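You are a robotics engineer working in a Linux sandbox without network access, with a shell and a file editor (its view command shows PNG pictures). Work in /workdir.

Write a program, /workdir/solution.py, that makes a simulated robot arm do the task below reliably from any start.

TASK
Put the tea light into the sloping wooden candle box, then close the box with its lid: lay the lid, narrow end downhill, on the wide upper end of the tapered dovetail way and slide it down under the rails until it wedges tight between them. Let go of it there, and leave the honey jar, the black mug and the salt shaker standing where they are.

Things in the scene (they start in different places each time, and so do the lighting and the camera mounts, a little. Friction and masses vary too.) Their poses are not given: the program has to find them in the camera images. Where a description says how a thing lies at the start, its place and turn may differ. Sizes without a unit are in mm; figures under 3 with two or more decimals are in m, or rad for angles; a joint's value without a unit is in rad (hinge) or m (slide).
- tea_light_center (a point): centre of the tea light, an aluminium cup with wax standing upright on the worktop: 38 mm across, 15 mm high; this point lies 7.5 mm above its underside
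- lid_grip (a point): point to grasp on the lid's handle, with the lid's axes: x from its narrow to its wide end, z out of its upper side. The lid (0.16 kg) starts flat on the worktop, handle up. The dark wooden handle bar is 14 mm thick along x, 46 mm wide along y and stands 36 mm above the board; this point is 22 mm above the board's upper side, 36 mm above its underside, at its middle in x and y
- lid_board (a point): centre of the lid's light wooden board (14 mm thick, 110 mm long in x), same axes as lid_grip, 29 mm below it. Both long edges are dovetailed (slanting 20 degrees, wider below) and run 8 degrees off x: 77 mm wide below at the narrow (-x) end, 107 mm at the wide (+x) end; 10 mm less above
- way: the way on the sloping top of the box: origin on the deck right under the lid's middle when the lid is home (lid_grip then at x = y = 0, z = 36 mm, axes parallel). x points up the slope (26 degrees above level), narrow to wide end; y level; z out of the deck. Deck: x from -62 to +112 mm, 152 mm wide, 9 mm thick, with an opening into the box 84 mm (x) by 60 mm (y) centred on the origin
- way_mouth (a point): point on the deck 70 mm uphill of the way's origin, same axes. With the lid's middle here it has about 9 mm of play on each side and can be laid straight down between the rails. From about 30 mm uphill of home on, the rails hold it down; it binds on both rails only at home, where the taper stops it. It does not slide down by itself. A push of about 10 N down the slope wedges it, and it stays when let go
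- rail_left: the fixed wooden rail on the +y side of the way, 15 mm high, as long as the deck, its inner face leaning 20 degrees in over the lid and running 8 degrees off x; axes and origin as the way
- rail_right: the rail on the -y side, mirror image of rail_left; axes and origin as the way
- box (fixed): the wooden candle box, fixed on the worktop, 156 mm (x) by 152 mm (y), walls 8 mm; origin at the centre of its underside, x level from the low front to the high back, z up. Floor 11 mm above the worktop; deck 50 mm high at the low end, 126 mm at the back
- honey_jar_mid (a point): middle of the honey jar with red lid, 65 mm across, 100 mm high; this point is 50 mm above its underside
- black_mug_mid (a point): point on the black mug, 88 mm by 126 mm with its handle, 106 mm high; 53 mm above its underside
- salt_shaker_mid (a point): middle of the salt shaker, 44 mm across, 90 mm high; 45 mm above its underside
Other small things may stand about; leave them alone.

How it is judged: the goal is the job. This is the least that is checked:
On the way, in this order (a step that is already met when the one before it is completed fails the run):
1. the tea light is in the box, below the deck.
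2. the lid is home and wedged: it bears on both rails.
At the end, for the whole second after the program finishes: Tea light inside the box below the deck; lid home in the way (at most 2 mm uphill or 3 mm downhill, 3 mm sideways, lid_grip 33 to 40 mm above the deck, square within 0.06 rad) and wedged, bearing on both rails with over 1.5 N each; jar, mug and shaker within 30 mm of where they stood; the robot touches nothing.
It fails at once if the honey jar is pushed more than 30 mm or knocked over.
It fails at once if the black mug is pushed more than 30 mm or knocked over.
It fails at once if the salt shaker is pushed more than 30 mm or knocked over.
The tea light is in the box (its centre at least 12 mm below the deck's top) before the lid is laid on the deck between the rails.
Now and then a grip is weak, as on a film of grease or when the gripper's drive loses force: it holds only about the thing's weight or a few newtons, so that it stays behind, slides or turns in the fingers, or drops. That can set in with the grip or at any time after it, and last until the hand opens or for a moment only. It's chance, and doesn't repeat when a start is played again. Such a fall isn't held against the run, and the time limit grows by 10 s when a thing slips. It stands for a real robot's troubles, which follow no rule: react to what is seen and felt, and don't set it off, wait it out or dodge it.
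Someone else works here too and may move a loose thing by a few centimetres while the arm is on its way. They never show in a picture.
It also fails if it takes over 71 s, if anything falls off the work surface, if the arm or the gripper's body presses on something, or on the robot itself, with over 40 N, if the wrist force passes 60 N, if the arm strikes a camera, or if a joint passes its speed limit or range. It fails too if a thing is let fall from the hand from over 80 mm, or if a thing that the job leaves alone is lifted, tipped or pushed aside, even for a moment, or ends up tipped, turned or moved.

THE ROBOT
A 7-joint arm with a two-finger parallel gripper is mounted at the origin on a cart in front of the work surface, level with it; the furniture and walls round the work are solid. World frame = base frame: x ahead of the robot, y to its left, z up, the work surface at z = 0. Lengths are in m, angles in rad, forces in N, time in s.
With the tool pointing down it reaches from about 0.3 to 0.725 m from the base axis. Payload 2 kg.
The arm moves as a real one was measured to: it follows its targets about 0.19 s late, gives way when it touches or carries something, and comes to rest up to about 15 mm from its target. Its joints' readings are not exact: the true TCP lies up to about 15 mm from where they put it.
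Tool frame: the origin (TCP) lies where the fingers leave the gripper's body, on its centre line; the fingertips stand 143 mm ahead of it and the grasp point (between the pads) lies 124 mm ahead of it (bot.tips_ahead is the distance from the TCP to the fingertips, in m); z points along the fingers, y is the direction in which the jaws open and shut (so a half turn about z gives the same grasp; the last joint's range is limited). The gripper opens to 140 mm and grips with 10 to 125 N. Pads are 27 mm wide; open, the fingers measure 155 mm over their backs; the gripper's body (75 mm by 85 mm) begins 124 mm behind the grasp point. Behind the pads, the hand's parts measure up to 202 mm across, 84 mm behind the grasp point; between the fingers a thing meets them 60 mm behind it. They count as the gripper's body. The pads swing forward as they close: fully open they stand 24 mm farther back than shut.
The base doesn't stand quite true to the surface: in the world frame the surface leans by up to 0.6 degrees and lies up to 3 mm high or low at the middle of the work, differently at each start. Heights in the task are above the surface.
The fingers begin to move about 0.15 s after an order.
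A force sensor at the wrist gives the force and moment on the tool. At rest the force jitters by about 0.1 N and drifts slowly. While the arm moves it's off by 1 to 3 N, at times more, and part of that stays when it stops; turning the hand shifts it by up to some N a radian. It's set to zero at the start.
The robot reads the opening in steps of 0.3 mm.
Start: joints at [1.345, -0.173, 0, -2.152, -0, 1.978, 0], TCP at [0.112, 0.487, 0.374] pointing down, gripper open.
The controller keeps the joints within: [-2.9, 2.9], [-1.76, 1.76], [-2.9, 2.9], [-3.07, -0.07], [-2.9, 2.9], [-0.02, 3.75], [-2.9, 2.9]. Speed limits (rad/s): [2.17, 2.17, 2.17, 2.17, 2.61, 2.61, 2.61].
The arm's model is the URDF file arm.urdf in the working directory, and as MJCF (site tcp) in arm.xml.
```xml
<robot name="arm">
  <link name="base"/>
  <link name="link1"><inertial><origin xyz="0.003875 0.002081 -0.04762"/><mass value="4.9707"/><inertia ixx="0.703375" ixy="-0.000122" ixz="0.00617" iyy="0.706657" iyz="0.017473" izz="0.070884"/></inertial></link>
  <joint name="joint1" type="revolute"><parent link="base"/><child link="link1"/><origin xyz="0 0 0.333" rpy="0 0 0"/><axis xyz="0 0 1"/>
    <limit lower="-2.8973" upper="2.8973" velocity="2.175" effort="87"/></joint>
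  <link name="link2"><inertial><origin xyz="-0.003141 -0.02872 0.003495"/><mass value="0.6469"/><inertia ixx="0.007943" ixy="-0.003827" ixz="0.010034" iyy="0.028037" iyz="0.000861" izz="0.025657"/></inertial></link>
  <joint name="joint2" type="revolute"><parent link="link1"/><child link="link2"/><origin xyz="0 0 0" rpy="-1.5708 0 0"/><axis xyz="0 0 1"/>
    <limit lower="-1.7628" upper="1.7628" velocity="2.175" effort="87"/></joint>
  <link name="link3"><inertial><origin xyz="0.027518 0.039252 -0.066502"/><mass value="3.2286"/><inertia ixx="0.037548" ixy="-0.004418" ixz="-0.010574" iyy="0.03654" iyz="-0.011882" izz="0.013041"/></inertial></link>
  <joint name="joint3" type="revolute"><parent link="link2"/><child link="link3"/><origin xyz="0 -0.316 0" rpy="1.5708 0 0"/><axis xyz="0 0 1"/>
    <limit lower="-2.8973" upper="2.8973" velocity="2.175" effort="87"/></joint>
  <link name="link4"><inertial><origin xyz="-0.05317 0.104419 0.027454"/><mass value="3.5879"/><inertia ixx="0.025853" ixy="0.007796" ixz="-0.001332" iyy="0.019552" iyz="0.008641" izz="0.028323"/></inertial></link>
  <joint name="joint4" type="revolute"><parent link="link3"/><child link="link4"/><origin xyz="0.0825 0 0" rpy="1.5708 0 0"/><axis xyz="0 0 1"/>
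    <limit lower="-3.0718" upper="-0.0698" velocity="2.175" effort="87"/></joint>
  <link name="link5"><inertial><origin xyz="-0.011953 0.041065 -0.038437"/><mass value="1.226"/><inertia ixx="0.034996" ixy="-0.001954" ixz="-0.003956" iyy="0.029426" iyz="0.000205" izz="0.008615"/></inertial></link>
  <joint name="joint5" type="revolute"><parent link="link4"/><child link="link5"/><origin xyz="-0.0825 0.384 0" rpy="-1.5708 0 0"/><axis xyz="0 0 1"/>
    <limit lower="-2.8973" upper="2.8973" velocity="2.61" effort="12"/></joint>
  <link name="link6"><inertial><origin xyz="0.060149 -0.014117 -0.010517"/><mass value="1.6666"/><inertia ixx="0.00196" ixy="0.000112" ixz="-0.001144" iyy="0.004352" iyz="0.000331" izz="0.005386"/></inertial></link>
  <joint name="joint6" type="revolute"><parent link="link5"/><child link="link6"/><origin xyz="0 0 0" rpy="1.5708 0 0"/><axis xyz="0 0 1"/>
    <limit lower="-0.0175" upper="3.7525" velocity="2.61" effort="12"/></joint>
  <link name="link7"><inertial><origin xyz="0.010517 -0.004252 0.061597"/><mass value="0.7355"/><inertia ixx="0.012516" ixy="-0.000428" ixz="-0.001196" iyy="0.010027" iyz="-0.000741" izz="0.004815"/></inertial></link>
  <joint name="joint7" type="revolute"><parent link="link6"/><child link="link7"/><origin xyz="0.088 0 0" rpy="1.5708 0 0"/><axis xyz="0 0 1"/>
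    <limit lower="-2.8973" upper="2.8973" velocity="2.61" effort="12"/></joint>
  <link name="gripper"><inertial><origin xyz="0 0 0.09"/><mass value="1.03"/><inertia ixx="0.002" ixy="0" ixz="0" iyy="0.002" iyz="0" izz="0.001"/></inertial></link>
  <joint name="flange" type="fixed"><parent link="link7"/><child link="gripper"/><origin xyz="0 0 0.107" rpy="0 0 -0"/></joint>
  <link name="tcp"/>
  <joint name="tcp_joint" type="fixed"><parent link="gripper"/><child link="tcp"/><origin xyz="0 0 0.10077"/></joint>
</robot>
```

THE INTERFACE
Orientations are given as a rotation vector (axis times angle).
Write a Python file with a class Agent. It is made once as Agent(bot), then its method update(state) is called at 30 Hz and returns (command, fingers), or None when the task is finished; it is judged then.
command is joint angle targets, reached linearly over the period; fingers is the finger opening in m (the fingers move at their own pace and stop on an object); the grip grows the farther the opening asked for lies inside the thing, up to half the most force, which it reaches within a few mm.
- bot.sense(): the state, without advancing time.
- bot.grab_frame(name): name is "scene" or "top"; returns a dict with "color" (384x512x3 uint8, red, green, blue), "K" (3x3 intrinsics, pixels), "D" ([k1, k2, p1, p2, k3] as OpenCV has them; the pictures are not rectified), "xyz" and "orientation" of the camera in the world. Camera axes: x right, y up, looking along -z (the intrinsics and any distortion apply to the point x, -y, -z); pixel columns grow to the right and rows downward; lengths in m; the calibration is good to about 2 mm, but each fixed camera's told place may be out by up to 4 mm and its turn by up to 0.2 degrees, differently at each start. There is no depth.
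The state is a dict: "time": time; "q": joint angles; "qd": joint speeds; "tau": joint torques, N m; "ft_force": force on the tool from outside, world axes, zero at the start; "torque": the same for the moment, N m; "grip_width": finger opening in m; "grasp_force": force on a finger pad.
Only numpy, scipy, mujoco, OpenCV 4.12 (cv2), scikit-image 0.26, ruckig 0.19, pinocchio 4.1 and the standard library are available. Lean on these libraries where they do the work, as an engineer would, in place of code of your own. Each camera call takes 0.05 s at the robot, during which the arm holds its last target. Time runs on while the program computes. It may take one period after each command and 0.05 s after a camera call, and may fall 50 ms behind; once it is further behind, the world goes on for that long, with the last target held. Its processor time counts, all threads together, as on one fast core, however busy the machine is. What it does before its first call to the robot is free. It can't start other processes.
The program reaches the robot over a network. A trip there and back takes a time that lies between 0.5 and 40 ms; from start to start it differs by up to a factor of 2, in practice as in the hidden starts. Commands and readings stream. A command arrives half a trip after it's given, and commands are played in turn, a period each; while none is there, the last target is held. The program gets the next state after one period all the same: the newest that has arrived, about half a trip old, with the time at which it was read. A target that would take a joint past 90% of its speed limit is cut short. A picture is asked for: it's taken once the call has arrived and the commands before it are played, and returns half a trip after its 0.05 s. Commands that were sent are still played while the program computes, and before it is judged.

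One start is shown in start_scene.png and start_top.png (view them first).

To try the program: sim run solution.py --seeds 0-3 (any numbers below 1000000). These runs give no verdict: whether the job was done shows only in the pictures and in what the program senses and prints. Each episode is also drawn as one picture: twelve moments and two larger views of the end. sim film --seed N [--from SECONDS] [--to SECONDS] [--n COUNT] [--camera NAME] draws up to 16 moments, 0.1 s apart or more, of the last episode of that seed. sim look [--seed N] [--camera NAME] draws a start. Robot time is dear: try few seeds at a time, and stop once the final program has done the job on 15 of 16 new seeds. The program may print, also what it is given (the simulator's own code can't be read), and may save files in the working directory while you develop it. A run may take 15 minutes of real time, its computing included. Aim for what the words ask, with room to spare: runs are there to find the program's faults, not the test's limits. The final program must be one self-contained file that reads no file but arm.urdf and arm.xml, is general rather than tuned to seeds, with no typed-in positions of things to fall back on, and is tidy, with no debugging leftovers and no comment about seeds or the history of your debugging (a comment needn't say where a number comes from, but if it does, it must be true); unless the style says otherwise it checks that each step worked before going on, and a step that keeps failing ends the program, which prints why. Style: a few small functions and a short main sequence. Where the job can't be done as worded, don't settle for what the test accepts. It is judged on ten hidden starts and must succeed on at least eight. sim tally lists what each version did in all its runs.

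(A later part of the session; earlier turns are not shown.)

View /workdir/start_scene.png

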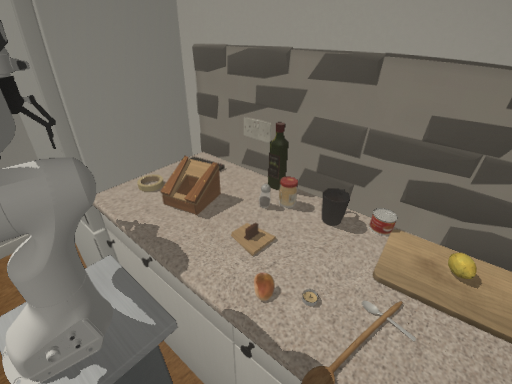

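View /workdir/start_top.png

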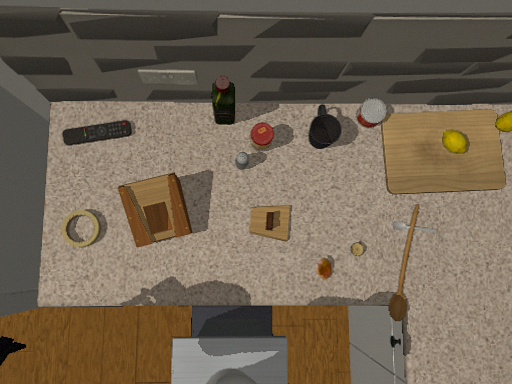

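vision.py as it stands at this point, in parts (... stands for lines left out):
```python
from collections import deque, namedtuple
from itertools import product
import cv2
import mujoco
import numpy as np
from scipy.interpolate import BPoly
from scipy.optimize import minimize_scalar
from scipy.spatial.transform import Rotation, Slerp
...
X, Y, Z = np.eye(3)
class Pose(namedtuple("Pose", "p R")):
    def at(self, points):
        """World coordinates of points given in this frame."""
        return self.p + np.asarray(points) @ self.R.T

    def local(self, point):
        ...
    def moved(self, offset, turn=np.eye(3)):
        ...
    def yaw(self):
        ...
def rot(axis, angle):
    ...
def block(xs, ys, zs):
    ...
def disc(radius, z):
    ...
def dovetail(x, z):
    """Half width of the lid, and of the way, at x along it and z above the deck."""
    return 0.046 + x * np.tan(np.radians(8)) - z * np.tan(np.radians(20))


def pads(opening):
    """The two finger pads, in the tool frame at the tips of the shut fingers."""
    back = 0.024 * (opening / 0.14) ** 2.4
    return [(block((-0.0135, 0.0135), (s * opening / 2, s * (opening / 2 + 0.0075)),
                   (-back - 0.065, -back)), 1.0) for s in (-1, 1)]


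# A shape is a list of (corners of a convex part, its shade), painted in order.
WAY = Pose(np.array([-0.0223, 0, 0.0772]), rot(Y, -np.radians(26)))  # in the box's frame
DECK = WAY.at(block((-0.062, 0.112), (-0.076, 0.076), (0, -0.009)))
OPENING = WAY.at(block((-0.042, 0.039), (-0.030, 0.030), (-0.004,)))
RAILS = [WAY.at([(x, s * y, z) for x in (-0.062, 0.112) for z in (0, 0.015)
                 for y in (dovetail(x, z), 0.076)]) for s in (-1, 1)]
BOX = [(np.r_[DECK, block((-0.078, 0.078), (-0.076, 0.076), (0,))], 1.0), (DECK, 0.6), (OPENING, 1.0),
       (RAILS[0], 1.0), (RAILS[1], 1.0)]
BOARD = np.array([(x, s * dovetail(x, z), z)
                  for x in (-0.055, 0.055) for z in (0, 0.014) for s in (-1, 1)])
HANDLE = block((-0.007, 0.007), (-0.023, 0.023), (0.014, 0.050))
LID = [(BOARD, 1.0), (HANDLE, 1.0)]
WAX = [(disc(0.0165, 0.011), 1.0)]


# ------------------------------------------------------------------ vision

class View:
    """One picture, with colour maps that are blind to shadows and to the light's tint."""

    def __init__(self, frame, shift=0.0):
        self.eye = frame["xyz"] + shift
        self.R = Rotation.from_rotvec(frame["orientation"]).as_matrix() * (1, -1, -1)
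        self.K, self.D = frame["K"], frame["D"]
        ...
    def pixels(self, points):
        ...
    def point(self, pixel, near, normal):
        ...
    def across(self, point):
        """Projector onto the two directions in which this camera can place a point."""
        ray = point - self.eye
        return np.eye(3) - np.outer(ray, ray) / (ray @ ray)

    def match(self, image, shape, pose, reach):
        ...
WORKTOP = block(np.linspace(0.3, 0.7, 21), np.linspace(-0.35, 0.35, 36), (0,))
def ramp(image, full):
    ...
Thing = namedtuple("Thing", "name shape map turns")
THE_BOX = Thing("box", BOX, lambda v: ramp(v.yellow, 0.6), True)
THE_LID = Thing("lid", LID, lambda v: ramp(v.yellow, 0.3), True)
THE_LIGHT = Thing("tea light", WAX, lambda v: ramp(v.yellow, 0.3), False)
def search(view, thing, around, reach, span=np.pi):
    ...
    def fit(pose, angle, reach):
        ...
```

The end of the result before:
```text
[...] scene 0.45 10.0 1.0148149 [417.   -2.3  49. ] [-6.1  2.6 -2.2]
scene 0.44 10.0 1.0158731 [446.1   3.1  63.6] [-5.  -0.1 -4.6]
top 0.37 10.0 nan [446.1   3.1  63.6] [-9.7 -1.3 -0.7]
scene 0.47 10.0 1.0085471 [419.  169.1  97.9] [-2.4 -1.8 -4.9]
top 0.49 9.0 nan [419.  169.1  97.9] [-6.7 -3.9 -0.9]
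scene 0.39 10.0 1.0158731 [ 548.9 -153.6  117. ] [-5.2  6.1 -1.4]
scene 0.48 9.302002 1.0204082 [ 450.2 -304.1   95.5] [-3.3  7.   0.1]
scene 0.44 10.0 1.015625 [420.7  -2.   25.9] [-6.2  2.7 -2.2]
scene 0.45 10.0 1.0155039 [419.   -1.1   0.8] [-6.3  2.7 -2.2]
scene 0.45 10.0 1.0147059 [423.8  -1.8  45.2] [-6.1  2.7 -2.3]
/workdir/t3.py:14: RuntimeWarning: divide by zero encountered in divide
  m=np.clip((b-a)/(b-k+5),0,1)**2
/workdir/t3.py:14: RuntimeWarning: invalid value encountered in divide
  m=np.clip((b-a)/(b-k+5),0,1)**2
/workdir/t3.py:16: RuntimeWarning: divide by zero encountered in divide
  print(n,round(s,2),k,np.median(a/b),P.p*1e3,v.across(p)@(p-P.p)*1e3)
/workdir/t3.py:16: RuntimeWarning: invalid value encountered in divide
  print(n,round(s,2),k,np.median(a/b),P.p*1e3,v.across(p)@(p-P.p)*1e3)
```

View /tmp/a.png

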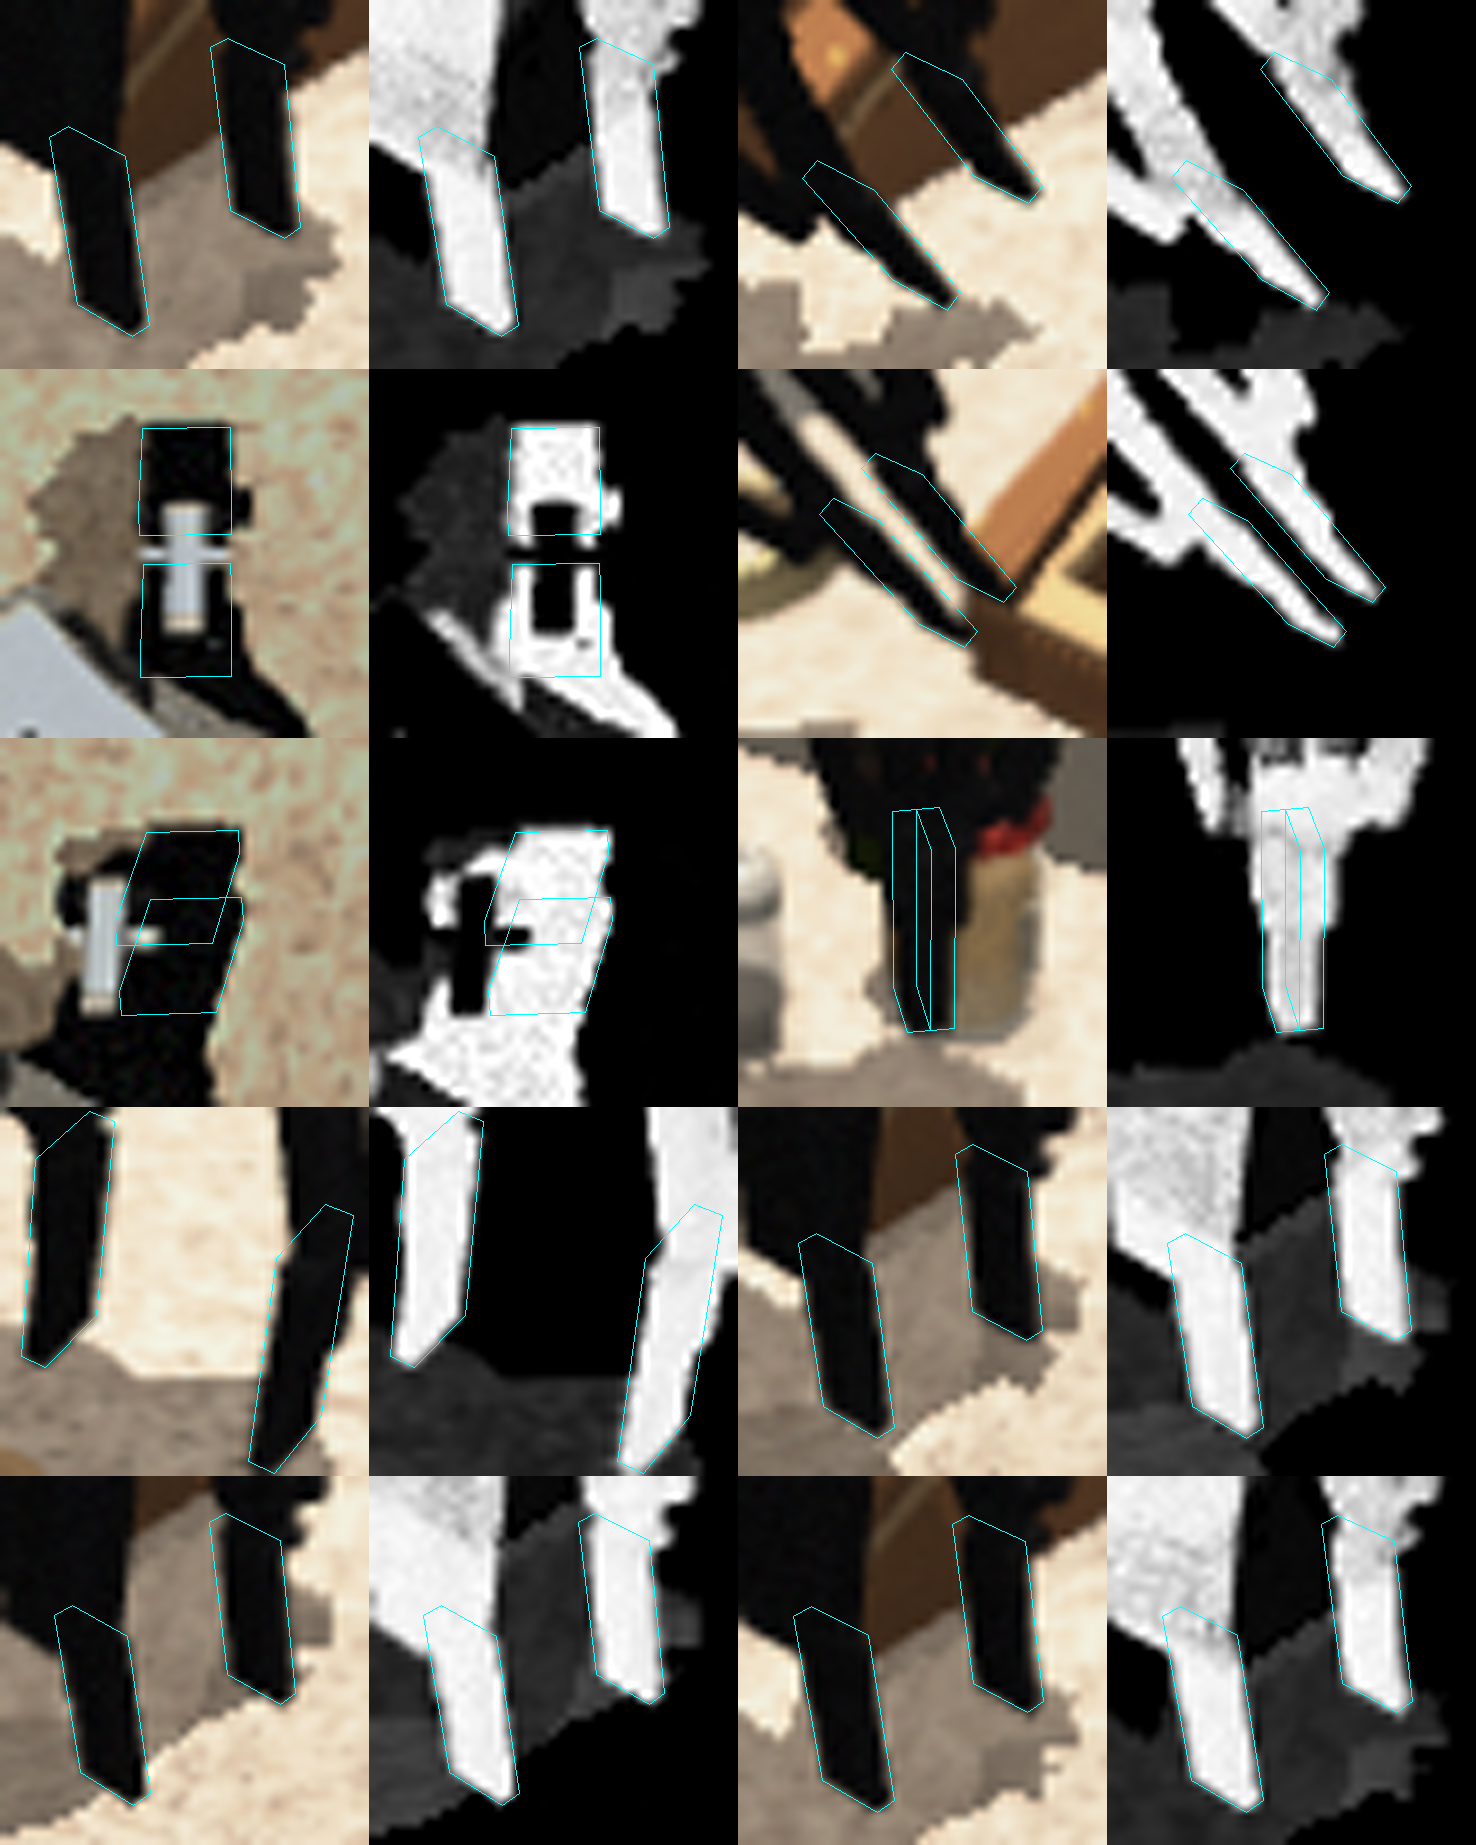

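```bash
cd /workdir; cat > solution.py <<'E'
"""Put the tea light into the sloping candle box and wedge the dovetailed lid home.

Things are found by matching their rendered shapes in both cameras. The finger pads are found
the same way, which ties the arm's inexact joint readings to what the cameras see. Every
contact is approached under a force guard, and every step is checked in fresh pictures.
"""
from collections import deque, namedtuple
from itertools import product

import cv2
import mujoco
import numpy as np
import ruckig
from scipy.optimize import minimize_scalar
from scipy.spatial.transform import Rotation

cv2.setNumThreads(1)
X, Y, Z = np.eye(3)
DT = 1 / 30
LAG = 7                  # periods from a target to the reading that shows it
FREE, CARRY, NEAR, TOUCH, CREEP = 0.45, 0.30, 0.07, 0.03, 0.012  # speeds, m/s
CONTACT, WEDGE = 5.0, 12.0                                       # forces, N
TRAVEL = 0.18            # fingertip height that clears the box and what stands about
CLEAR = 0.11             # height of a carried thing's underside
HOVER = 0.065            # fingertip height for the last look before a grasp
LAY = 0.082              # how far uphill of home the lid is laid down
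DEPTH = 0.056            # how far the fingertips fit into the box's opening
TRIES = 4


class Failed(Exception):
    """A step did not work; the text says why."""


# ---------------------------------------------------------------------------- geometry

class Pose(namedtuple("Pose", "p R")):
    def at(self, points):
        """World coordinates of points given in this frame."""
        return self.p + np.asarray(points) @ self.R.T

    def local(self, point):
        return (point - self.p) @ self.R

    def moved(self, offset=(0, 0, 0), turn=np.eye(3)):
        return Pose(self.at(offset), self.R @ turn)

    def raised(self, height):
        return Pose(np.r_[self.p[:2], max(height, self.p[2])], self.R)


def rot(vector):
    return Rotation.from_rotvec(vector).as_matrix()


def wrist_angle(pose):
    """About where the last joint stands with the hand at this pose."""
    turn = np.arctan2(pose.p[1], pose.p[0]) - np.arctan2(pose.R[1, 0], pose.R[0, 0])
    return (turn + np.pi / 2) % (2 * np.pi) - np.pi


def flatten(pose):
    """A hand pose as (position, lean, yaw), which interpolates within the last joint's range."""
    lean = Rotation.align_vectors([pose.R[:, 2]], [Z])[0]
    upright = Pose(pose.p, lean.as_matrix().T @ pose.R)
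    yaw = np.arctan2(pose.p[1], pose.p[0]) - np.pi / 2 - wrist_angle(upright)
    return np.r_[pose.p, lean.as_rotvec(), yaw]


def unflatten(v):
    return Pose(v[:3], rot(v[3:6]) @ rot(Z * v[6]))


def block(xs, ys, zs):
    return np.array(list(product(xs, ys, zs)), float)


def disc(radius, z):
    a = np.linspace(0, 2 * np.pi, 24, endpoint=False)
    return np.c_[radius * np.cos(a), radius * np.sin(a), np.full_like(a, z)]


def dovetail(x, z):
    """Half width of the lid, and of the way, at x along it and z above the deck."""
    return 0.046 + x * np.tan(np.radians(8)) - z * np.tan(np.radians(20))


def pads(opening):
    """Shape of the finger pads in the hand's frame; they swing back as they open."""
    back = 0.024 * (opening / 0.14) ** 2.4
    return [(block((s * opening / 2, s * (opening / 2 + 0.0075)), (-0.0135, 0.0135),
                   (back, back + 0.065)), 1.0) for s in (-1, 1)]


# A shape is a list of (corners of a convex part, its shade), painted in that order.
WAY = Pose(np.array([-0.0223, 0, 0.0772]), rot(-Y * np.radians(26)))  # in the box's frame
DECK = WAY.at(block((-0.062, 0.112), (-0.076, 0.076), (0, -0.009)))
WALLS = np.r_[DECK, block((-0.078, 0.078), (-0.076, 0.076), (0,))]
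OPENING = WAY.at(block((-0.042, 0.039), (-0.030, 0.030), (-0.004,)))
RAILS = [WAY.at([(x, s * y, z) for x in (-0.062, 0.112) for z in (0, 0.015)
                 for y in (dovetail(x, z), 0.076)]) for s in (-1, 1)]
BOARD = np.array([(x, s * dovetail(x, z), z)
                  for x in (-0.055, 0.055) for z in (0, 0.014) for s in (-1, 1)])
HANDLE = block((-0.007, 0.007), (-0.023, 0.023), (0.014, 0.050))
WORKTOP = block(np.linspace(0.27, 0.75, 17), np.linspace(-0.45, 0.45, 31), (0,))  # within reach
PARK = Pose(np.array([0.24, 0.27, 0.20]), np.eye(3))  # hides the work from neither camera


# ------------------------------------------------------------------------------ vision

class View:
    """One picture, with colour maps that are blind to shadows and to the light's tint."""

    def __init__(self, frame, shift):
        self.eye = frame["xyz"] + shift
        self.R = rot(frame["orientation"]) * (1, -1, -1)
        self.K, self.D = frame["K"], frame["D"]
        r, g, b = cv2.split(frame["color"].astype(np.float32))
        self.bright = np.maximum(np.maximum(r, g), b)
        r, g, b = np.log(r + 6), np.log(g + 6), np.log(b + 6)
        self.yellow, self.red = (m - np.median(self.sample(m, WORKTOP))
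                                 for m in ((r + g) / 2 - b, r - g))

    def pixels(self, points):
        local = (np.atleast_2d(points) - self.eye) @ self.R
        return cv2.projectPoints(local, np.zeros(3), np.zeros(3), self.K, self.D)[0][:, 0]

    def sample(self, image, points):
        uv = self.pixels(points).astype(np.float32)[None]
        return cv2.remap(image, uv, None, cv2.INTER_LINEAR, borderMode=cv2.BORDER_REPLICATE)[0]

    def across(self, point):
        """Projector onto the two directions in which this camera can place a point."""
        ray = point - self.eye
        return np.eye(3) - np.outer(ray, ray) / (ray @ ray)

    def match(self, image, shape, pose, reach):
        """Slide a rendering of the shape up to reach pixels over a map of this picture.
        Gives the best score (1 is a perfect fit) and the pose, moved in its own xy plane."""
        zoom, blur = (4, 1.5) if np.max(reach) <= 12 else (1, 3.0)
        parts = [(self.pixels(pose.at(corners)), shade) for corners, shade in shape]
        outline = np.vstack([uv for uv, _ in parts])
        low = np.floor(outline.min(0) - 2 * blur)
        size = np.ceil(outline.max(0) + 2 * blur - low).astype(int) + 1
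        model = np.zeros(size[::-1] * 8, np.float32)
        for uv, shade in parts:
            hull = cv2.convexHull(np.int32(((uv - low + 0.5) * 8 - 0.5) * 16))
            cv2.fillConvexPoly(model, hull, shade, shift=4)
        model = cv2.resize(model, size * zoom, interpolation=cv2.INTER_AREA)
        edges = model - cv2.GaussianBlur(model, None, blur * zoom)
        crop = cv2.getRectSubPix(image, size + 2 * reach, tuple(low + (size - 1) / 2))
        crop = cv2.resize(crop, None, fx=zoom, fy=zoom, interpolation=cv2.INTER_CUBIC)
        scores = cv2.matchTemplate(crop, edges / (edges * model).sum(), cv2.TM_CCORR)
        _, score, _, best = cv2.minMaxLoc(scores)
        pixel = self.pixels(pose.p) + np.array(best) / zoom - reach
        ray = self.R @ np.r_[cv2.undistortPoints(pixel[None], self.K, self.D)[0, 0], 1]
        normal = pose.R[:, 2]
        return score, Pose(self.eye + ray * ((pose.p - self.eye) @ normal) / (ray @ normal), pose.R)


def ramp(image, full):
    return np.clip(image / full, 0, 1)


# map: the colour map it shows in; least: the lowest score that counts as seen; turns: its yaw
# matters; width: between the pads; grip: height of the fingertips above its underside.
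Thing = namedtuple("Thing", "name shape map least turns width grip", defaults=(0, 0))
BOX = Thing("box", [(WALLS, 1.0), (DECK, 0.6), (OPENING, 1.0), (RAILS[0], 1.0), (RAILS[1], 1.0)],
            lambda v: ramp(v.yellow, 0.6), 0.3, True)
LID = Thing("lid", [(BOARD, 1.0), (HANDLE, 1.0)],
            lambda v: ramp(v.yellow, 0.3), 0.55, True, 0.014, 0.021)
LIGHT = Thing("tea light", [(disc(0.0165, 0.011), 1.0)],
              lambda v: ramp(v.yellow, 0.3), 0.5, False, 0.038, 0.003)


def search(view, thing, around, reach, span):
    """The thing's best fit within reach pixels and span rad of a pose: (score, pose)."""
    image = thing.map(view)

    def fit(pose, angle, reach):
        return view.match(image, thing.shape, pose.moved(turn=rot(Z * angle)), reach)

    angles = np.arange(-span, span + 0.01, 0.17) if thing.turns else [0.0]
    _, pose = max((fit(around, a, reach) for a in angles), key=lambda f: f[0])
    _, pose = fit(pose, 0.0, min(12, np.max(reach)))
    angle = 0.0
    if thing.turns:
        angle = minimize_scalar(lambda a: -fit(pose, a, 2)[0], bounds=(-0.17, 0.17),
                                options={"xatol": 0.004}).x
    return fit(pose, angle, 2)


def locate(top, scene, thing, region=WORKTOP, R=np.eye(3)):
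    """Find a thing in the region from above and triangulate it. Gives its pose, and the
    step from the scene camera's ray to the top camera's."""
    reach = np.int32(np.ptp(top.pixels(region), axis=0) / 2)
    score, a = search(top, thing, Pose(region.mean(0), R), reach, np.pi)
    if score < thing.least:
        raise Failed(f"the {thing.name} is not to be seen")
    _, b = scene.match(thing.map(scene), thing.shape, a, 8)
    A, B = top.across(a.p), scene.across(b.p)
    p = np.linalg.solve(A + B, A @ a.p + B @ b.p)
    return Pose(p, a.R), 2 * B @ (p - b.p)


def free_turn(top, pose):
    """The jaw direction round the tea light that keeps farthest from everything else."""
    colour = np.abs(cv2.GaussianBlur(top.yellow, None, 1.5))
    taken = np.uint8((colour > 0.09) | (top.bright < 50))
    cv2.fillConvexPoly(taken, np.int32(top.pixels(pose.at(disc(0.03, 0.011)))), 0)
    room = np.minimum(cv2.distanceTransform(1 - taken, cv2.DIST_L2, 3), 18)  # pixels
    hand = block((-0.06, -0.035, 0.035, 0.06), (0,), (0,))
    turns = sorted(np.linspace(-np.pi / 2, np.pi / 2, 19), key=lambda a: abs(a + 0.5))
    return max((pose.moved(turn=rot(Z * a)) for a in turns),
               key=lambda p: top.sample(room, p.at(hand)).min())


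# --------------------------------------------------------------------------------- arm

class Kinematics:
    """The hand's frame as the cameras see it: origin at the shut fingertips, x along the jaws'
    travel, z back up the fingers. Joint offsets and a base shift are learned from pictures."""

    def __init__(self, tips_ahead):
        self.model = mujoco.MjModel.from_xml_path("arm.xml")
        self.data = mujoco.MjData(self.model)
        self.tips = Z * tips_ahead, np.array([Y, X, -Z])
        self.error = np.zeros(10)
        self.information = np.diag(np.r_[[0.007] * 7, [0.005] * 3] ** -2)

    def pose(self, q):
        self.data.qpos[:] = q + self.error[:7]
        mujoco.mj_kinematics(self.model, self.data)
        tcp = self.data.site("tcp")
        return Pose(tcp.xpos + self.error[7:], tcp.xmat.reshape(3, 3)).moved(*self.tips)

    def linearise(self, q):
        pose, J = self.pose(q), np.zeros((6, 7))
        mujoco.mj_comPos(self.model, self.data)
        mujoco.mj_jac(self.model, self.data, J[:3], J[3:], pose.p - self.error[7:],
                      self.model.body("gripper").id)
        return pose, J

    def solve(self, goal, q):
        """Joint angles near q that reach the goal, with the elbow drawn upright."""
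        for _ in range(2):
            pose, J = self.linearise(q)
            miss = np.r_[goal.p - pose.p, Rotation.from_matrix(goal.R @ pose.R.T).as_rotvec()]
            upright = -0.02 * q * np.eye(7)[2]
            q = q + upright + np.linalg.pinv(J) @ (miss - J @ upright)
        low, high = self.model.jnt_range.T
        if np.any(q < low + 0.05) or np.any(q > high - 0.05):
            raise Failed("a pose is out of the arm's reach")
        return q

    def learn(self, q, seen, across, noise=0.0012):
        """Kalman update from one camera's sighting of the fingertips."""
        pose, J = self.linearise(q)
        H = across @ np.c_[J[:3], np.eye(3)] / noise
        self.information += H.T @ H
        self.error += np.linalg.solve(self.information, H.T @ (seen - pose.p) / noise)


class Robot:
    """Motion and sensing. The methods that take time are generators, one step a period."""

    def __init__(self, bot):
        self.bot, self.arm = bot, Kinematics(bot.tips_ahead)
        self.state = bot.sense()
        self.q = self.state["q"].copy()         # where the joints should be
        self.past = deque([self.q] * LAG, LAG)
        self.forces = deque([self.state["ft_force"]], 3)
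        self.sag, self.trim = np.zeros(7), np.zeros(7)
        self.opening, self.held = 0.06, None    # held: the finger opening on a gripped thing
        self.scene_shift, self.empty = np.zeros(3), {}

    def hand(self):
        return self.arm.pose(self.state["q"])

    def step(self, correct=True):
        """Send one target, with PI feedback against the joints' friction."""
        if correct:
            miss = np.clip(self.past[0] - self.state["q"], -0.02, 0.02)
            self.sag = np.clip(self.sag + 4.0 * DT * miss, -0.06, 0.06)
            self.trim = self.sag + 0.8 * miss
        self.past.append(self.q)
        yield self.q + self.trim, self.opening
        self.forces.append(self.state["ft_force"])
        if self.held and self.state["grip_width"] < self.held - 0.005:
            self.held = None
            raise Failed("it slipped from the fingers")

    def halt(self):
        self.q = self.state["q"].copy()
        self.past.extend([self.q] * LAG)

    def move(self, goal, speed, guard=None, correct=True):
        """Move the hand straight to the goal and let it catch up. With a guard, stop once the
        force against the motion reaches it; tells whether that happened."""
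        start = flatten(self.arm.pose(self.q))
        change = flatten(goal) - start
        length = np.linalg.norm(change * np.r_[1, 1, 1, [0.3] * 4]) + 1e-6
        plan, path = ruckig.InputParameter(1), ruckig.Trajectory(1)
        plan.target_position, plan.max_velocity = [length], [speed]
        plan.max_acceleration, plan.max_jerk = [0.15 + 2 * speed], [6.0]
        ruckig.Ruckig(1).calculate(plan, path)
        tare, against = np.mean(self.forces, 0), -change[:3] / length
        for t in np.arange(DT, path.duration + DT * (LAG if guard else 1), DT):
            share = path.at_time(min(t, path.duration))[0][0] / length
            self.q = self.arm.solve(unflatten(start + share * change), self.q)
            yield from self.step(correct)
            if guard and (np.mean(self.forces, 0) - tare) @ against > guard:
                self.halt()
                return True
        return False

    def settle(self):
        for i in range(25):
            yield from self.step()
            miss = np.linalg.norm(self.hand().p - self.arm.pose(self.q).p)
            if i >= LAG and miss < 0.0012 and np.abs(self.state["qd"]).max() < 0.03:
                return

    def fingers(self, opening):
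        """Open or shut the fingers gently and wait for them."""
        self.held, start = None, self.state["grip_width"]
        for self.opening in np.linspace(start, opening, 2 + int(abs(opening - start) / 0.004)):
            yield from self.step(False)
        for _ in range(9):
            yield from self.step(False)

    def look(self, camera):
        view = View(self.bot.grab_frame(camera), self.scene_shift * (camera == "scene"))
        self.state = self.bot.sense()
        return view

    def calibrate(self, camera):
        """Find the black pads against the camera's empty picture and learn from where they are."""
        view, before = self.look(camera), self.empty[camera].bright
        black = np.percentile(view.bright[::2, ::2], 0.2)
        covered = ramp(before - view.bright, np.maximum(before - black, 0) + 5) ** 2
        score, seen = view.match(covered, pads(self.state["grip_width"]), self.hand(), 8)
        if score < 0.2:
            raise Failed(f"the fingers are not to be seen by the {camera} camera")
        self.arm.learn(self.state["q"], seen.p, view.across(seen.p))
        return view

    def park(self):
        """Draw the fingers straight back, clear of everything, and leave the cameras' view."""
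        hand = self.hand()
        yield from self.move(hand.moved(Z * max(0, TRAVEL - hand.p[2])), CARRY)
        sides = (PARK, PARK.moved(turn=rot(Z * np.pi)))
        yield from self.move(min(sides, key=lambda p: abs(wrist_angle(p) - self.q[6])), FREE)
        for _ in range(LAG):
            yield from self.step()


# --------------------------------------------------------------------------------- job

def find_box(robot):
    """Find the box and its way, bring the two cameras into agreement, and learn the hand's
    error over the way, where both of them see the fingers."""
    yield from robot.step()
    top, scene = robot.look("top"), robot.look("scene")
    box, shift = locate(top, scene, BOX)
    robot.scene_shift = (shift + locate(top, scene, LID)[1]) / 2
    scene.eye = scene.eye + robot.scene_shift
    robot.empty = {"top": top, "scene": scene}
    way = box.moved(*WAY)
    yield from robot.move(way.moved((0.05, 0, 0.09)), FREE)
    yield from robot.settle()
    robot.calibrate("scene")
    robot.calibrate("top")
    return box


def half_turn(robot, pose, box):
    """Whichever of the two equal grasps turns the wrist least, on the way there and to the box."""
    def cost(turn):
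        there, then = (wrist_angle(p.moved(turn=turn)) for p in (pose, box))
        return abs(then - there) + 0.5 * abs(there - robot.q[6]) + 10 * (abs(there) > 2.6)

    return min((np.eye(3), rot(Z * np.pi)), key=cost)


def pick(robot, thing, pose, turn):
    """Grip the thing, following it if it was moved meanwhile. Gives its pose in the fingers."""
    robot.opening = thing.width + 0.028
    yield from robot.move(pose.moved(Z * HOVER, turn).raised(TRAVEL), FREE)
    for _ in range(TRIES):
        yield from robot.move(pose.moved(Z * HOVER, turn), CARRY)
        yield from robot.settle()
        score, pose = search(robot.calibrate("scene"), thing, pose, 22, 0.68)
        if score < 0.5 * thing.least:
            raise Failed(f"the {thing.name} is no longer where it was")
        if np.linalg.norm(pose.local(robot.hand().p)[:2]) < 0.012:
            break
    else:
        raise Failed(f"the {thing.name} keeps moving")
    yield from robot.move(pose.moved(Z * (HOVER - 0.008), turn), NEAR)
    if ((yield from robot.move(pose.moved(Z * (thing.grip + 0.012), turn), NEAR, CONTACT))
            or (yield from robot.move(pose.moved(Z * thing.grip, turn), TOUCH, CONTACT))):
        raise Failed(f"the fingers met something on the way down to the {thing.name}")
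    yield from robot.settle()
    yield from robot.fingers(0.0)
    if abs(robot.state["grip_width"] - thing.width) > 0.004:
        raise Failed(f"the fingers missed the {thing.name}")
    robot.held = robot.state["grip_width"]
    return pose


def carry(robot, thing, box, goal, turn):
    """Take the gripped thing to the goal by way of the box's low front."""
    height = CLEAR + thing.grip
    yield from robot.move(robot.hand().raised(height), CARRY)
    yield from robot.move(box.moved((-0.12, -0.03, height), turn), CARRY)
    yield from robot.move(goal, CARRY)
    yield from robot.settle()


def stow_light(robot, box, top, scene):
    way = box.moved(*WAY)
    light = free_turn(top, locate(top, scene, LIGHT)[0])
    turn = half_turn(robot, light, box)
    yield from pick(robot, LIGHT, light, turn)
    yield from carry(robot, LIGHT, box, way.moved(Z * 0.035, turn), turn)
    yield from robot.move(way.moved(-Z * 0.03, turn), NEAR, CONTACT)
    yield from robot.move(way.moved(-Z * DEPTH, turn), TOUCH, CONTACT)
    yield from robot.settle()
    yield from robot.fingers(LIGHT.width + 0.008)


def close_box(robot, box, top, scene):
    way = box.moved(*WAY)
    lid = locate(top, scene, LID)[0]
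    turn = half_turn(robot, lid, box)
    yield from pick(robot, LID, lid, turn)
    yield from carry(robot, LID, box, way.moved((LAY, 0, LID.grip + 0.04), turn), turn)
    yield from robot.move(way.moved((LAY, 0, LID.grip - 0.01), turn), TOUCH, CONTACT)
    yield from robot.fingers(LID.width + 0.010)
    yield from robot.move(way.moved((LAY, 0, LID.grip), turn), TOUCH)
    yield from robot.move(way.moved((0.003, 0, LID.grip), turn), 0.05, CONTACT)
    yield from robot.move(way.moved((-0.035, 0, LID.grip), turn), CREEP, WEDGE, False)
    yield from robot.move(way.moved((0.002, 0, LID.grip), turn), TOUCH)
    yield from robot.fingers(LID.width + 0.028)


def job(robot):
    box = yield from find_box(robot)
    yield from stow_light(robot, box, *robot.empty.values())
    yield from robot.park()
    yield from close_box(robot, box, robot.look("top"), robot.look("scene"))
    yield from robot.park()
    robot.look("top"), robot.look("scene")


class Agent:
    def __init__(self, bot):
        self.robot = Robot(bot)
        self.job = job(self.robot)

    def update(self, state):
        self.robot.state = state
        try:
            return next(self.job, None)
        except Failed as reason:
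            print(f"Giving up: {reason}.")
            return None
E
cat > devtail.py <<'E'

# ---- dev instrumentation
import pickle,hashlib,sys
np.set_printoptions(suppress=True,linewidth=200,precision=1)
DEV={'log':[],'shots':[],'way':None}
_move=Robot.move
def move(self,goal,speed,*a,**k):
    t=self.state['time'];r=yield from _move(self,goal,speed,*a,**k)
    if a or k:
        h=self.hand();w=DEV['way']
        print(f"{t:5.1f}-{self.state['time']:5.1f} v{speed} hit={r} off={goal.local(h.p)*1e3} way={w.local(h.p)*1e3} F={self.state['ft_force']@w.R} w={self.state['grip_width']*1e3:.1f}")
    return r
Robot.move=move
_fing=Robot.fingers
def fing(self,o):
    h=self.hand();g=self.arm.pose(self.q);e=Rotation.from_matrix(g.R.T@h.R).as_rotvec()
    yield from _fing(self,o)
    print(f"{self.state['time']:5.1f} fingers {o:.3f} -> {self.state['grip_width']*1e3:.1f} {self.state['grasp_force']:.0f}N err={g.local(h.p)*1e3} {e*1e3} F={self.state['ft_force']}")
Robot.fingers=fing
_learn=Kinematics.learn
def learn(self,q,seen,across,*a):
    print('  learn',across@(seen-self.pose(q).p)*1e3);_learn(self,q,seen,across,*a)
Kinematics.learn=learn
_search=search
def search(view,thing,around,*a):
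    s,p=_search(view,thing,around,*a);d=around.local(p.p)*1e3
    print(f"  {thing.name} {s:.2f} {p.p*1e3} d={d} turn={np.degrees(Rotation.from_matrix(around.R.T@p.R).as_rotvec()[2]):.1f}");return s,p
_locate=locate
def locate(top,scene,thing,*a,**k):
    r=_locate(top,scene,thing,*a,**k)
    if thing is BOX: DEV['way']=r[0].moved(*WAY);DEV['box']=tuple(r[0])
    return r
class Bot:
    def __init__(s,b): s.b=b;s.tips_ahead=b.tips_ahead;s.sense=b.sense
    def grab_frame(s,n):
        f=s.b.grab_frame(n);r=DEV['robot'];DEV['shots'].append((n,f,s.b.sense(),r.arm.error.copy(),r.scene_shift));return f
_Agent=Agent
class Agent(_Agent):
    def __init__(s,bot): super().__init__(Bot(bot));DEV['robot']=s.robot
    def update(s,st):
        r=super().update(st);ro=s.robot
        DEV['log'].append((st,ro.q,r,tuple(ro.hand()),tuple(ro.arm.pose(ro.past[0]))))
        if r is None:
            h='%.0f_%.0f'%tuple(DEV['box'][0][:2]*1e3);print('file',h,'t',round(st['time'],1),ro.arm.error*1e3)
            pickle.dump({k:DEV[k] for k in('log','shots','box')},open(f'data/run_{h}.pkl','wb'))
        return r
E
cat > go.sh <<'E'
cat solution.py devtail.py $2 > dev.py; sim run dev.py --seeds $1 > /tmp/run.txt; cat /tmp/run.txt
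python3 - <<'P'
import re,os
for blk in re.split(r'(?m)^(?=seed \d+: )',open('/tmp/run.txt').read()):
    m=re.search(r'seed (\d+):.*?file (\S+)',blk,re.S)
    if m and os.path.exists(f'data/run_{m[2]}.pkl'): os.rename(f'data/run_{m[2]}.pkl',f'data/r{m[1]}.pkl')
P
E
bash go.sh 5
```

```text
seed 5: ran (12.3 s, 0.19 s of it while the program computed)
  peaks (forces smoothed over 0.04 s; joint_speed as a share of its limit): {'wrist_N': 2.19, 'joint_speed': 0.53}
  printed:
      box 0.63 [542.9 176.3   0. ] d=[ 32.9 176.3   0. ] turn=0.1
      lid 0.79 [ 437.  -178.9    0. ] d=[ -73.  -178.9    0. ] turn=-98.4
      learn [-5.2  1.4 -5. ]
      learn [-1.9 -4.3 -1. ]
      tea light 0.71 [ 490.3 -387.9    0. ] d=[ -19.7 -387.9    0. ] turn=0.0
      learn [1.3 8.7 3.7]
      tea light 0.63 [ 491. -389.   -0.] d=[ 0.4 -0.5 -0. ] turn=0.0
      7.4-  8.5 v0.07 hit=False off=[ 0.5  1.1 -2.9] way=[ -57.7 -563.   -49.7] F=[ 0.2  0.2 -0.3] w=66.0
      8.5-  9.3 v0.03 hit=False off=[1.2 1.4 2.2] way=[ -60.1 -562.7  -56.1] F=[ 0.2 -0.1  0.1] w=66.0
     11.0 fingers 0.000 -> 33.1 62N err=[ 1.5  0.2 -0.5] [-1.1 -3.7  0.5] F=[ 0.2 -0.4 -0. ]
    Giving up: the fingers missed the tea light.
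    file 543_175 t 11.0 [  1.8  -0.4   3.6  -9.    3.9 -13.7  -0.    0.2  -0.5   3.9]
seed 5 drawn, picture: /workdir/pics/film_28_5.png
1 run
```

```bash
cd /workdir; cat > show.py <<'E'
import pickle,sys
from solution import *
np.set_printoptions(suppress=True,linewidth=200,precision=1)
def over(v,rgb,shapes,c,n=30,z=7):
    c=v.pixels(c)[0].round()
    im=cv2.resize(cv2.getRectSubPix(rgb,(2*n+1,)*2,tuple(c)),None,fx=z,fy=z,interpolation=cv2.INTER_CUBIC)[...,::-1].copy()
    for shape,pose,col in shapes:
      for a,_ in shape: cv2.polylines(im,[cv2.convexHull(np.int32((v.pixels(pose.at(a))-c+n+.5)*z))],True,col,1)
    return im
def grid(ims,w=4):
    ims=ims+[ims[0]*0]*(-len(ims)%w)
    return np.vstack([np.hstack(ims[i:i+w]) for i in range(0,len(ims),w)])
if __name__=='__main__':
  ims=[]
  for s in sys.argv[1:]:
    d=pickle.load(open(f'data/r{s}.pkl','rb'));K=Kinematics(.1431);E={};way=Pose(*d['box']).moved(*WAY)
    for n,f,st,err,sh in d['shots']:
        v=View(f,sh*(n=='scene'))
        if n not in E: E[n]=v;continue
        K.error=err;h=K.pose(st['q']);before=E[n].bright
        if np.linalg.norm(h.p-PARK.p)<.03: ims.append(over(v,f['color'],[],way.p));continue
        black=np.percentile(v.bright[::2,::2],.2);cov=ramp(before-v.bright,np.maximum(before-black,0)+5)**2
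        P=pads(st['grip_width']);sc,seen=v.match(cov,P,h,8);print(s,n,round(sc,2))
        ims.append(over(v,f['color'],[(P,h,(0,0,255)),(P,seen,(255,255,0))],h.p))
  cv2.imwrite('/tmp/a.png',grid(ims))
E
python3 show.py 5; sim film --seed 5 --from 9 --to 11 --n 4
```

View /tmp/a.png

View /workdir/pics/film_28_5.png

```text
5 scene 0.46
5 top 0.32
5 scene 0.39
picture: /workdir/pics/part_0_5.png
```

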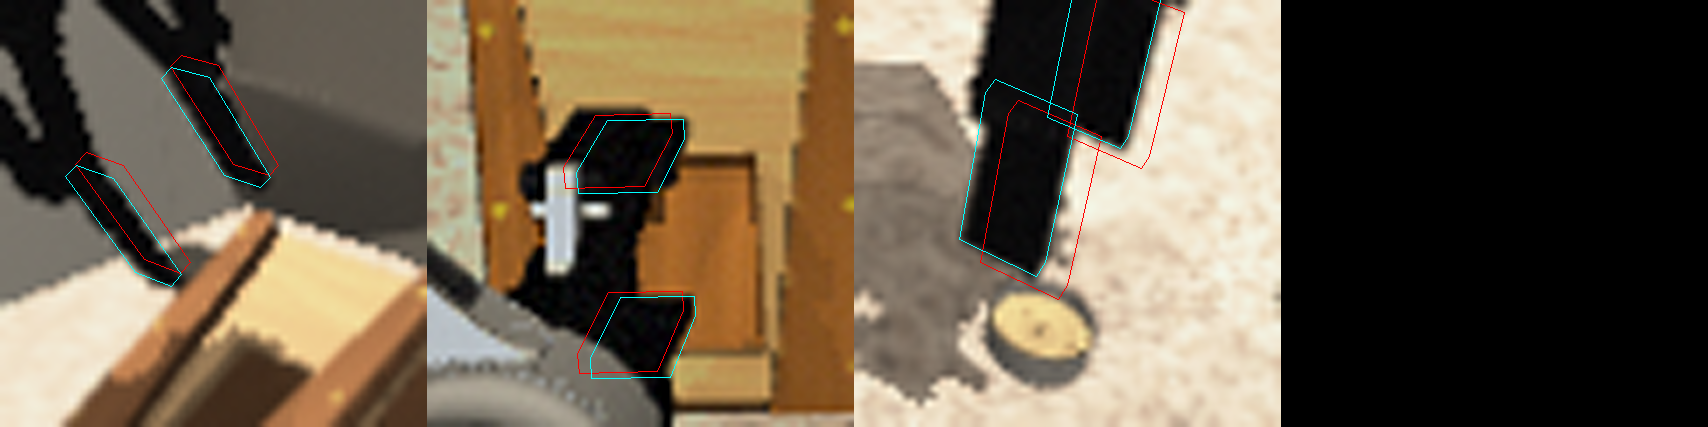

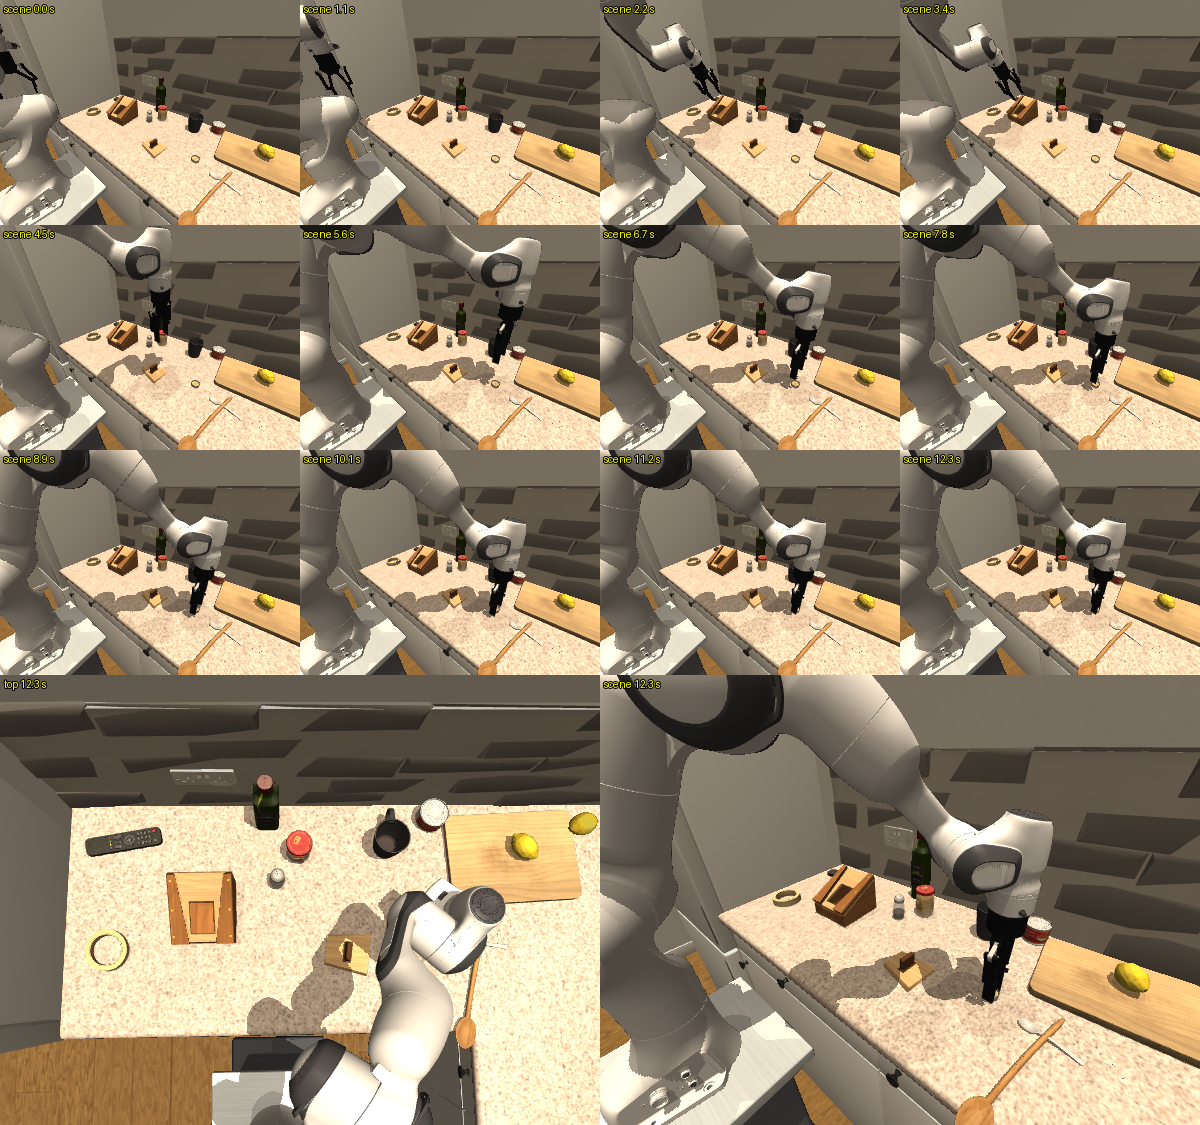

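```bash
cd /workdir; python3 - <<'E'
s=open('solution.py').read()
s=s.replace("way.moved((0.05, 0, 0.09)), FREE","way.moved((0.09, 0, 0.08), rot(-Y * 0.2) @ rot(-Z * np.pi / 2)), FREE")
s=s.replace("[0.005] * 3]","0.003, 0.003, 0.004]")
s=s.replace("abs(a + 0.5)","abs(a - 0.4)")
s=s.replace("""abs(robot.state["grip_width"] - thing.width) > 0.004""","""abs(robot.state["grip_width"] - thing.width) > 0.008""")
open('solution.py','w').write(s)
E
python3 - <<'E'
from solution import *
np.set_printoptions(suppress=True,precision=2)
K=Kinematics(.1431)
for xy,yaw in [((.48,.2),.3),((.46,.1),0),((.46,.1),.4),((.47,.25),-.2),((.65,.25),-.2),((.66,.1),.4)]:
  way=Pose(np.r_[xy,0],rot(Z*yaw)).moved(*WAY)
  for g in (way.moved((0.09, 0, 0.08), rot(-Y * 0.2) @ rot(-Z * np.pi / 2)),way.moved(Z*.035),way.moved((-.03,0,.02)),way.moved(-Z*.056),way.moved(Z*.11)):
    q=np.array([1.345, -0.173, 0, -2.152, -0, 1.978, 0]);a=flatten(K.pose(q));b=flatten(g)
    try:
      for t in np.linspace(0,1,60): q=K.solve(unflatten(a+t*(b-a)),q)
    except Failed: print('X',end='')
    print(xy,q)
E
bash go.sh 5; python3 show.py 5
```

View /tmp/a.png

```text
(0.48, 0.2) [ 0.45 -0.4  -0.15 -2.81 -0.65  3.05  0.62]
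(0.48, 0.2) [ 0.68 -0.36 -0.39 -2.86 -0.68  2.94 -0.94]
(0.48, 0.2) [ 0.58 -0.32 -0.32 -2.92 -0.82  3.03 -0.82]
(0.48, 0.2) [ 0.53  0.07 -0.33 -2.64 -1.3   3.21 -0.35]
(0.48, 0.2) [ 0.77 -0.71 -0.41 -2.89 -0.63  2.61 -0.99]
(0.46, 0.1) [ 0.28 -0.58 -0.14 -2.92 -0.83  2.92  0.91]
(0.46, 0.1) [ 0.51 -0.54 -0.37 -2.97 -0.87  2.81 -0.64]
X(0.46, 0.1) [ 0.7  -0.66 -0.27 -3.02 -0.72  2.63 -0.49]
(0.46, 0.1) [ 0.26 -0.05 -0.22 -2.73 -1.57  3.12  0.03]
(0.46, 0.1) [ 0.66 -0.92 -0.39 -2.99 -0.74  2.43 -0.73]
(0.46, 0.1) [ 0.52 -0.63 -0.51 -2.97 -0.43  3.01  0.01]
(0.46, 0.1) [ 0.6  -0.6  -0.68 -3.   -0.69  2.87 -1.41]
X(0.46, 0.1) [ 0.87 -0.8  -0.35 -3.02 -0.52  2.5  -0.81]
(0.46, 0.1) [ 1.18 -0.11 -1.18 -2.91 -0.5   3.31 -1.48]
(0.46, 0.1) [ 0.62 -1.02 -0.66 -3.   -0.7   2.45 -1.4 ]
(0.47, 0.25) [ 0.67 -0.28 -0.03 -2.57 -0.95  2.54  1.59]
(0.47, 0.25) [ 0.82 -0.21 -0.16 -2.63 -0.78  2.6  -0.06]
(0.47, 0.25) [ 0.82 -0.17 -0.13 -2.67 -0.86  2.64  0.06]
(0.47, 0.25) [ 0.76  0.08 -0.22 -2.54 -1.04  2.81  0.14]
(0.47, 0.25) [ 0.91 -0.41 -0.14 -2.63 -0.65  2.39 -0.14]
(0.65, 0.25) [ 0.66  0.15 -0.22 -2.11 -0.82  2.66  1.32]
(0.65, 0.25) [ 0.73  0.2  -0.26 -2.18 -0.54  2.68 -0.44]
(0.65, 0.25) [ 0.74  0.21 -0.26 -2.24 -0.61  2.73 -0.34]
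(0.65, 0.25) [ 0.68  0.44 -0.27 -2.08 -0.54  2.83 -0.43]
(0.65, 0.25) [ 0.78  0.02 -0.24 -2.22 -0.52  2.52 -0.46]
(0.66, 0.1) [ 0.86  0.05 -0.69 -2.3   0.82  2.92 -0.97]
(0.66, 0.1) [ 0.82  0.1  -0.68 -2.38  0.61  2.85 -2.37]
(0.66, 0.1) [ 0.88  0.12 -0.73 -2.43  0.8   2.89 -2.54]
(0.66, 0.1) [ 0.34  0.35 -0.15 -2.23  0.85  2.97 -2.57]
(0.66, 0.1) [ 0.92 -0.22 -0.85 -2.47 -0.03  2.75 -1.9 ]
seed 5: ran (20.15 s, 0.21 s of it while the program computed)
  peaks (forces smoothed over 0.04 s; joint_speed as a share of its limit): {'wrist_N': 2.31, 'joint_speed': 0.48}
  printed:
      box 0.63 [542.9 176.3   0. ] d=[ 32.9 176.3   0. ] turn=0.1
      lid 0.79 [ 437.  -178.9    0. ] d=[ -73.  -178.9    0. ] turn=-98.4
      learn [-2.3 -0.5 -4.7]
      learn [-1.2 -4.3 -0.9]
      tea light 0.71 [ 490.3 -387.9    0. ] d=[ -19.7 -387.9    0. ] turn=0.0
      learn [0.6 9.  3.2]
      tea light 0.59 [ 491.7 -388.6   -0. ] d=[ 1.  -0.6 -0. ] turn=0.0
      8.0-  9.1 v0.07 hit=False off=[-0.6  0.2 -2.6] way=[ -56.8 -563.7  -49.7] F=[ 0.6 -0.1  0.1] w=66.0
      9.1-  9.9 v0.03 hit=False off=[-0.3 -1.8  1.3] way=[ -61.1 -562.   -56.6] F=[ 0.4 -0.1 -0.3] w=66.0
     11.6 fingers 0.000 -> 32.9 63N err=[-1.1  0.4 -0.7] [2.5 2.6 0.4] F=[ 0.4 -0.5  0.1]
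     16.8- 18.3 v0.07 hit=False off=[ 1.1 -1.5 -2.5] way=[ -1.1   1.5 -32.5] F=[-0.4 -0.3 -0.3] w=32.9
    Giving up: a pose is out of the arm's reach.
    file 543_175 t 18.8 [  0.5  -1.6   2.6  -7.9   5.3 -14.4  -0.    0.5  -0.1   2.8]
seed 5 drawn, picture: /workdir/pics/film_29_5.png
1 run
5 scene 0.37
5 top 0.45
5 scene 0.34
```

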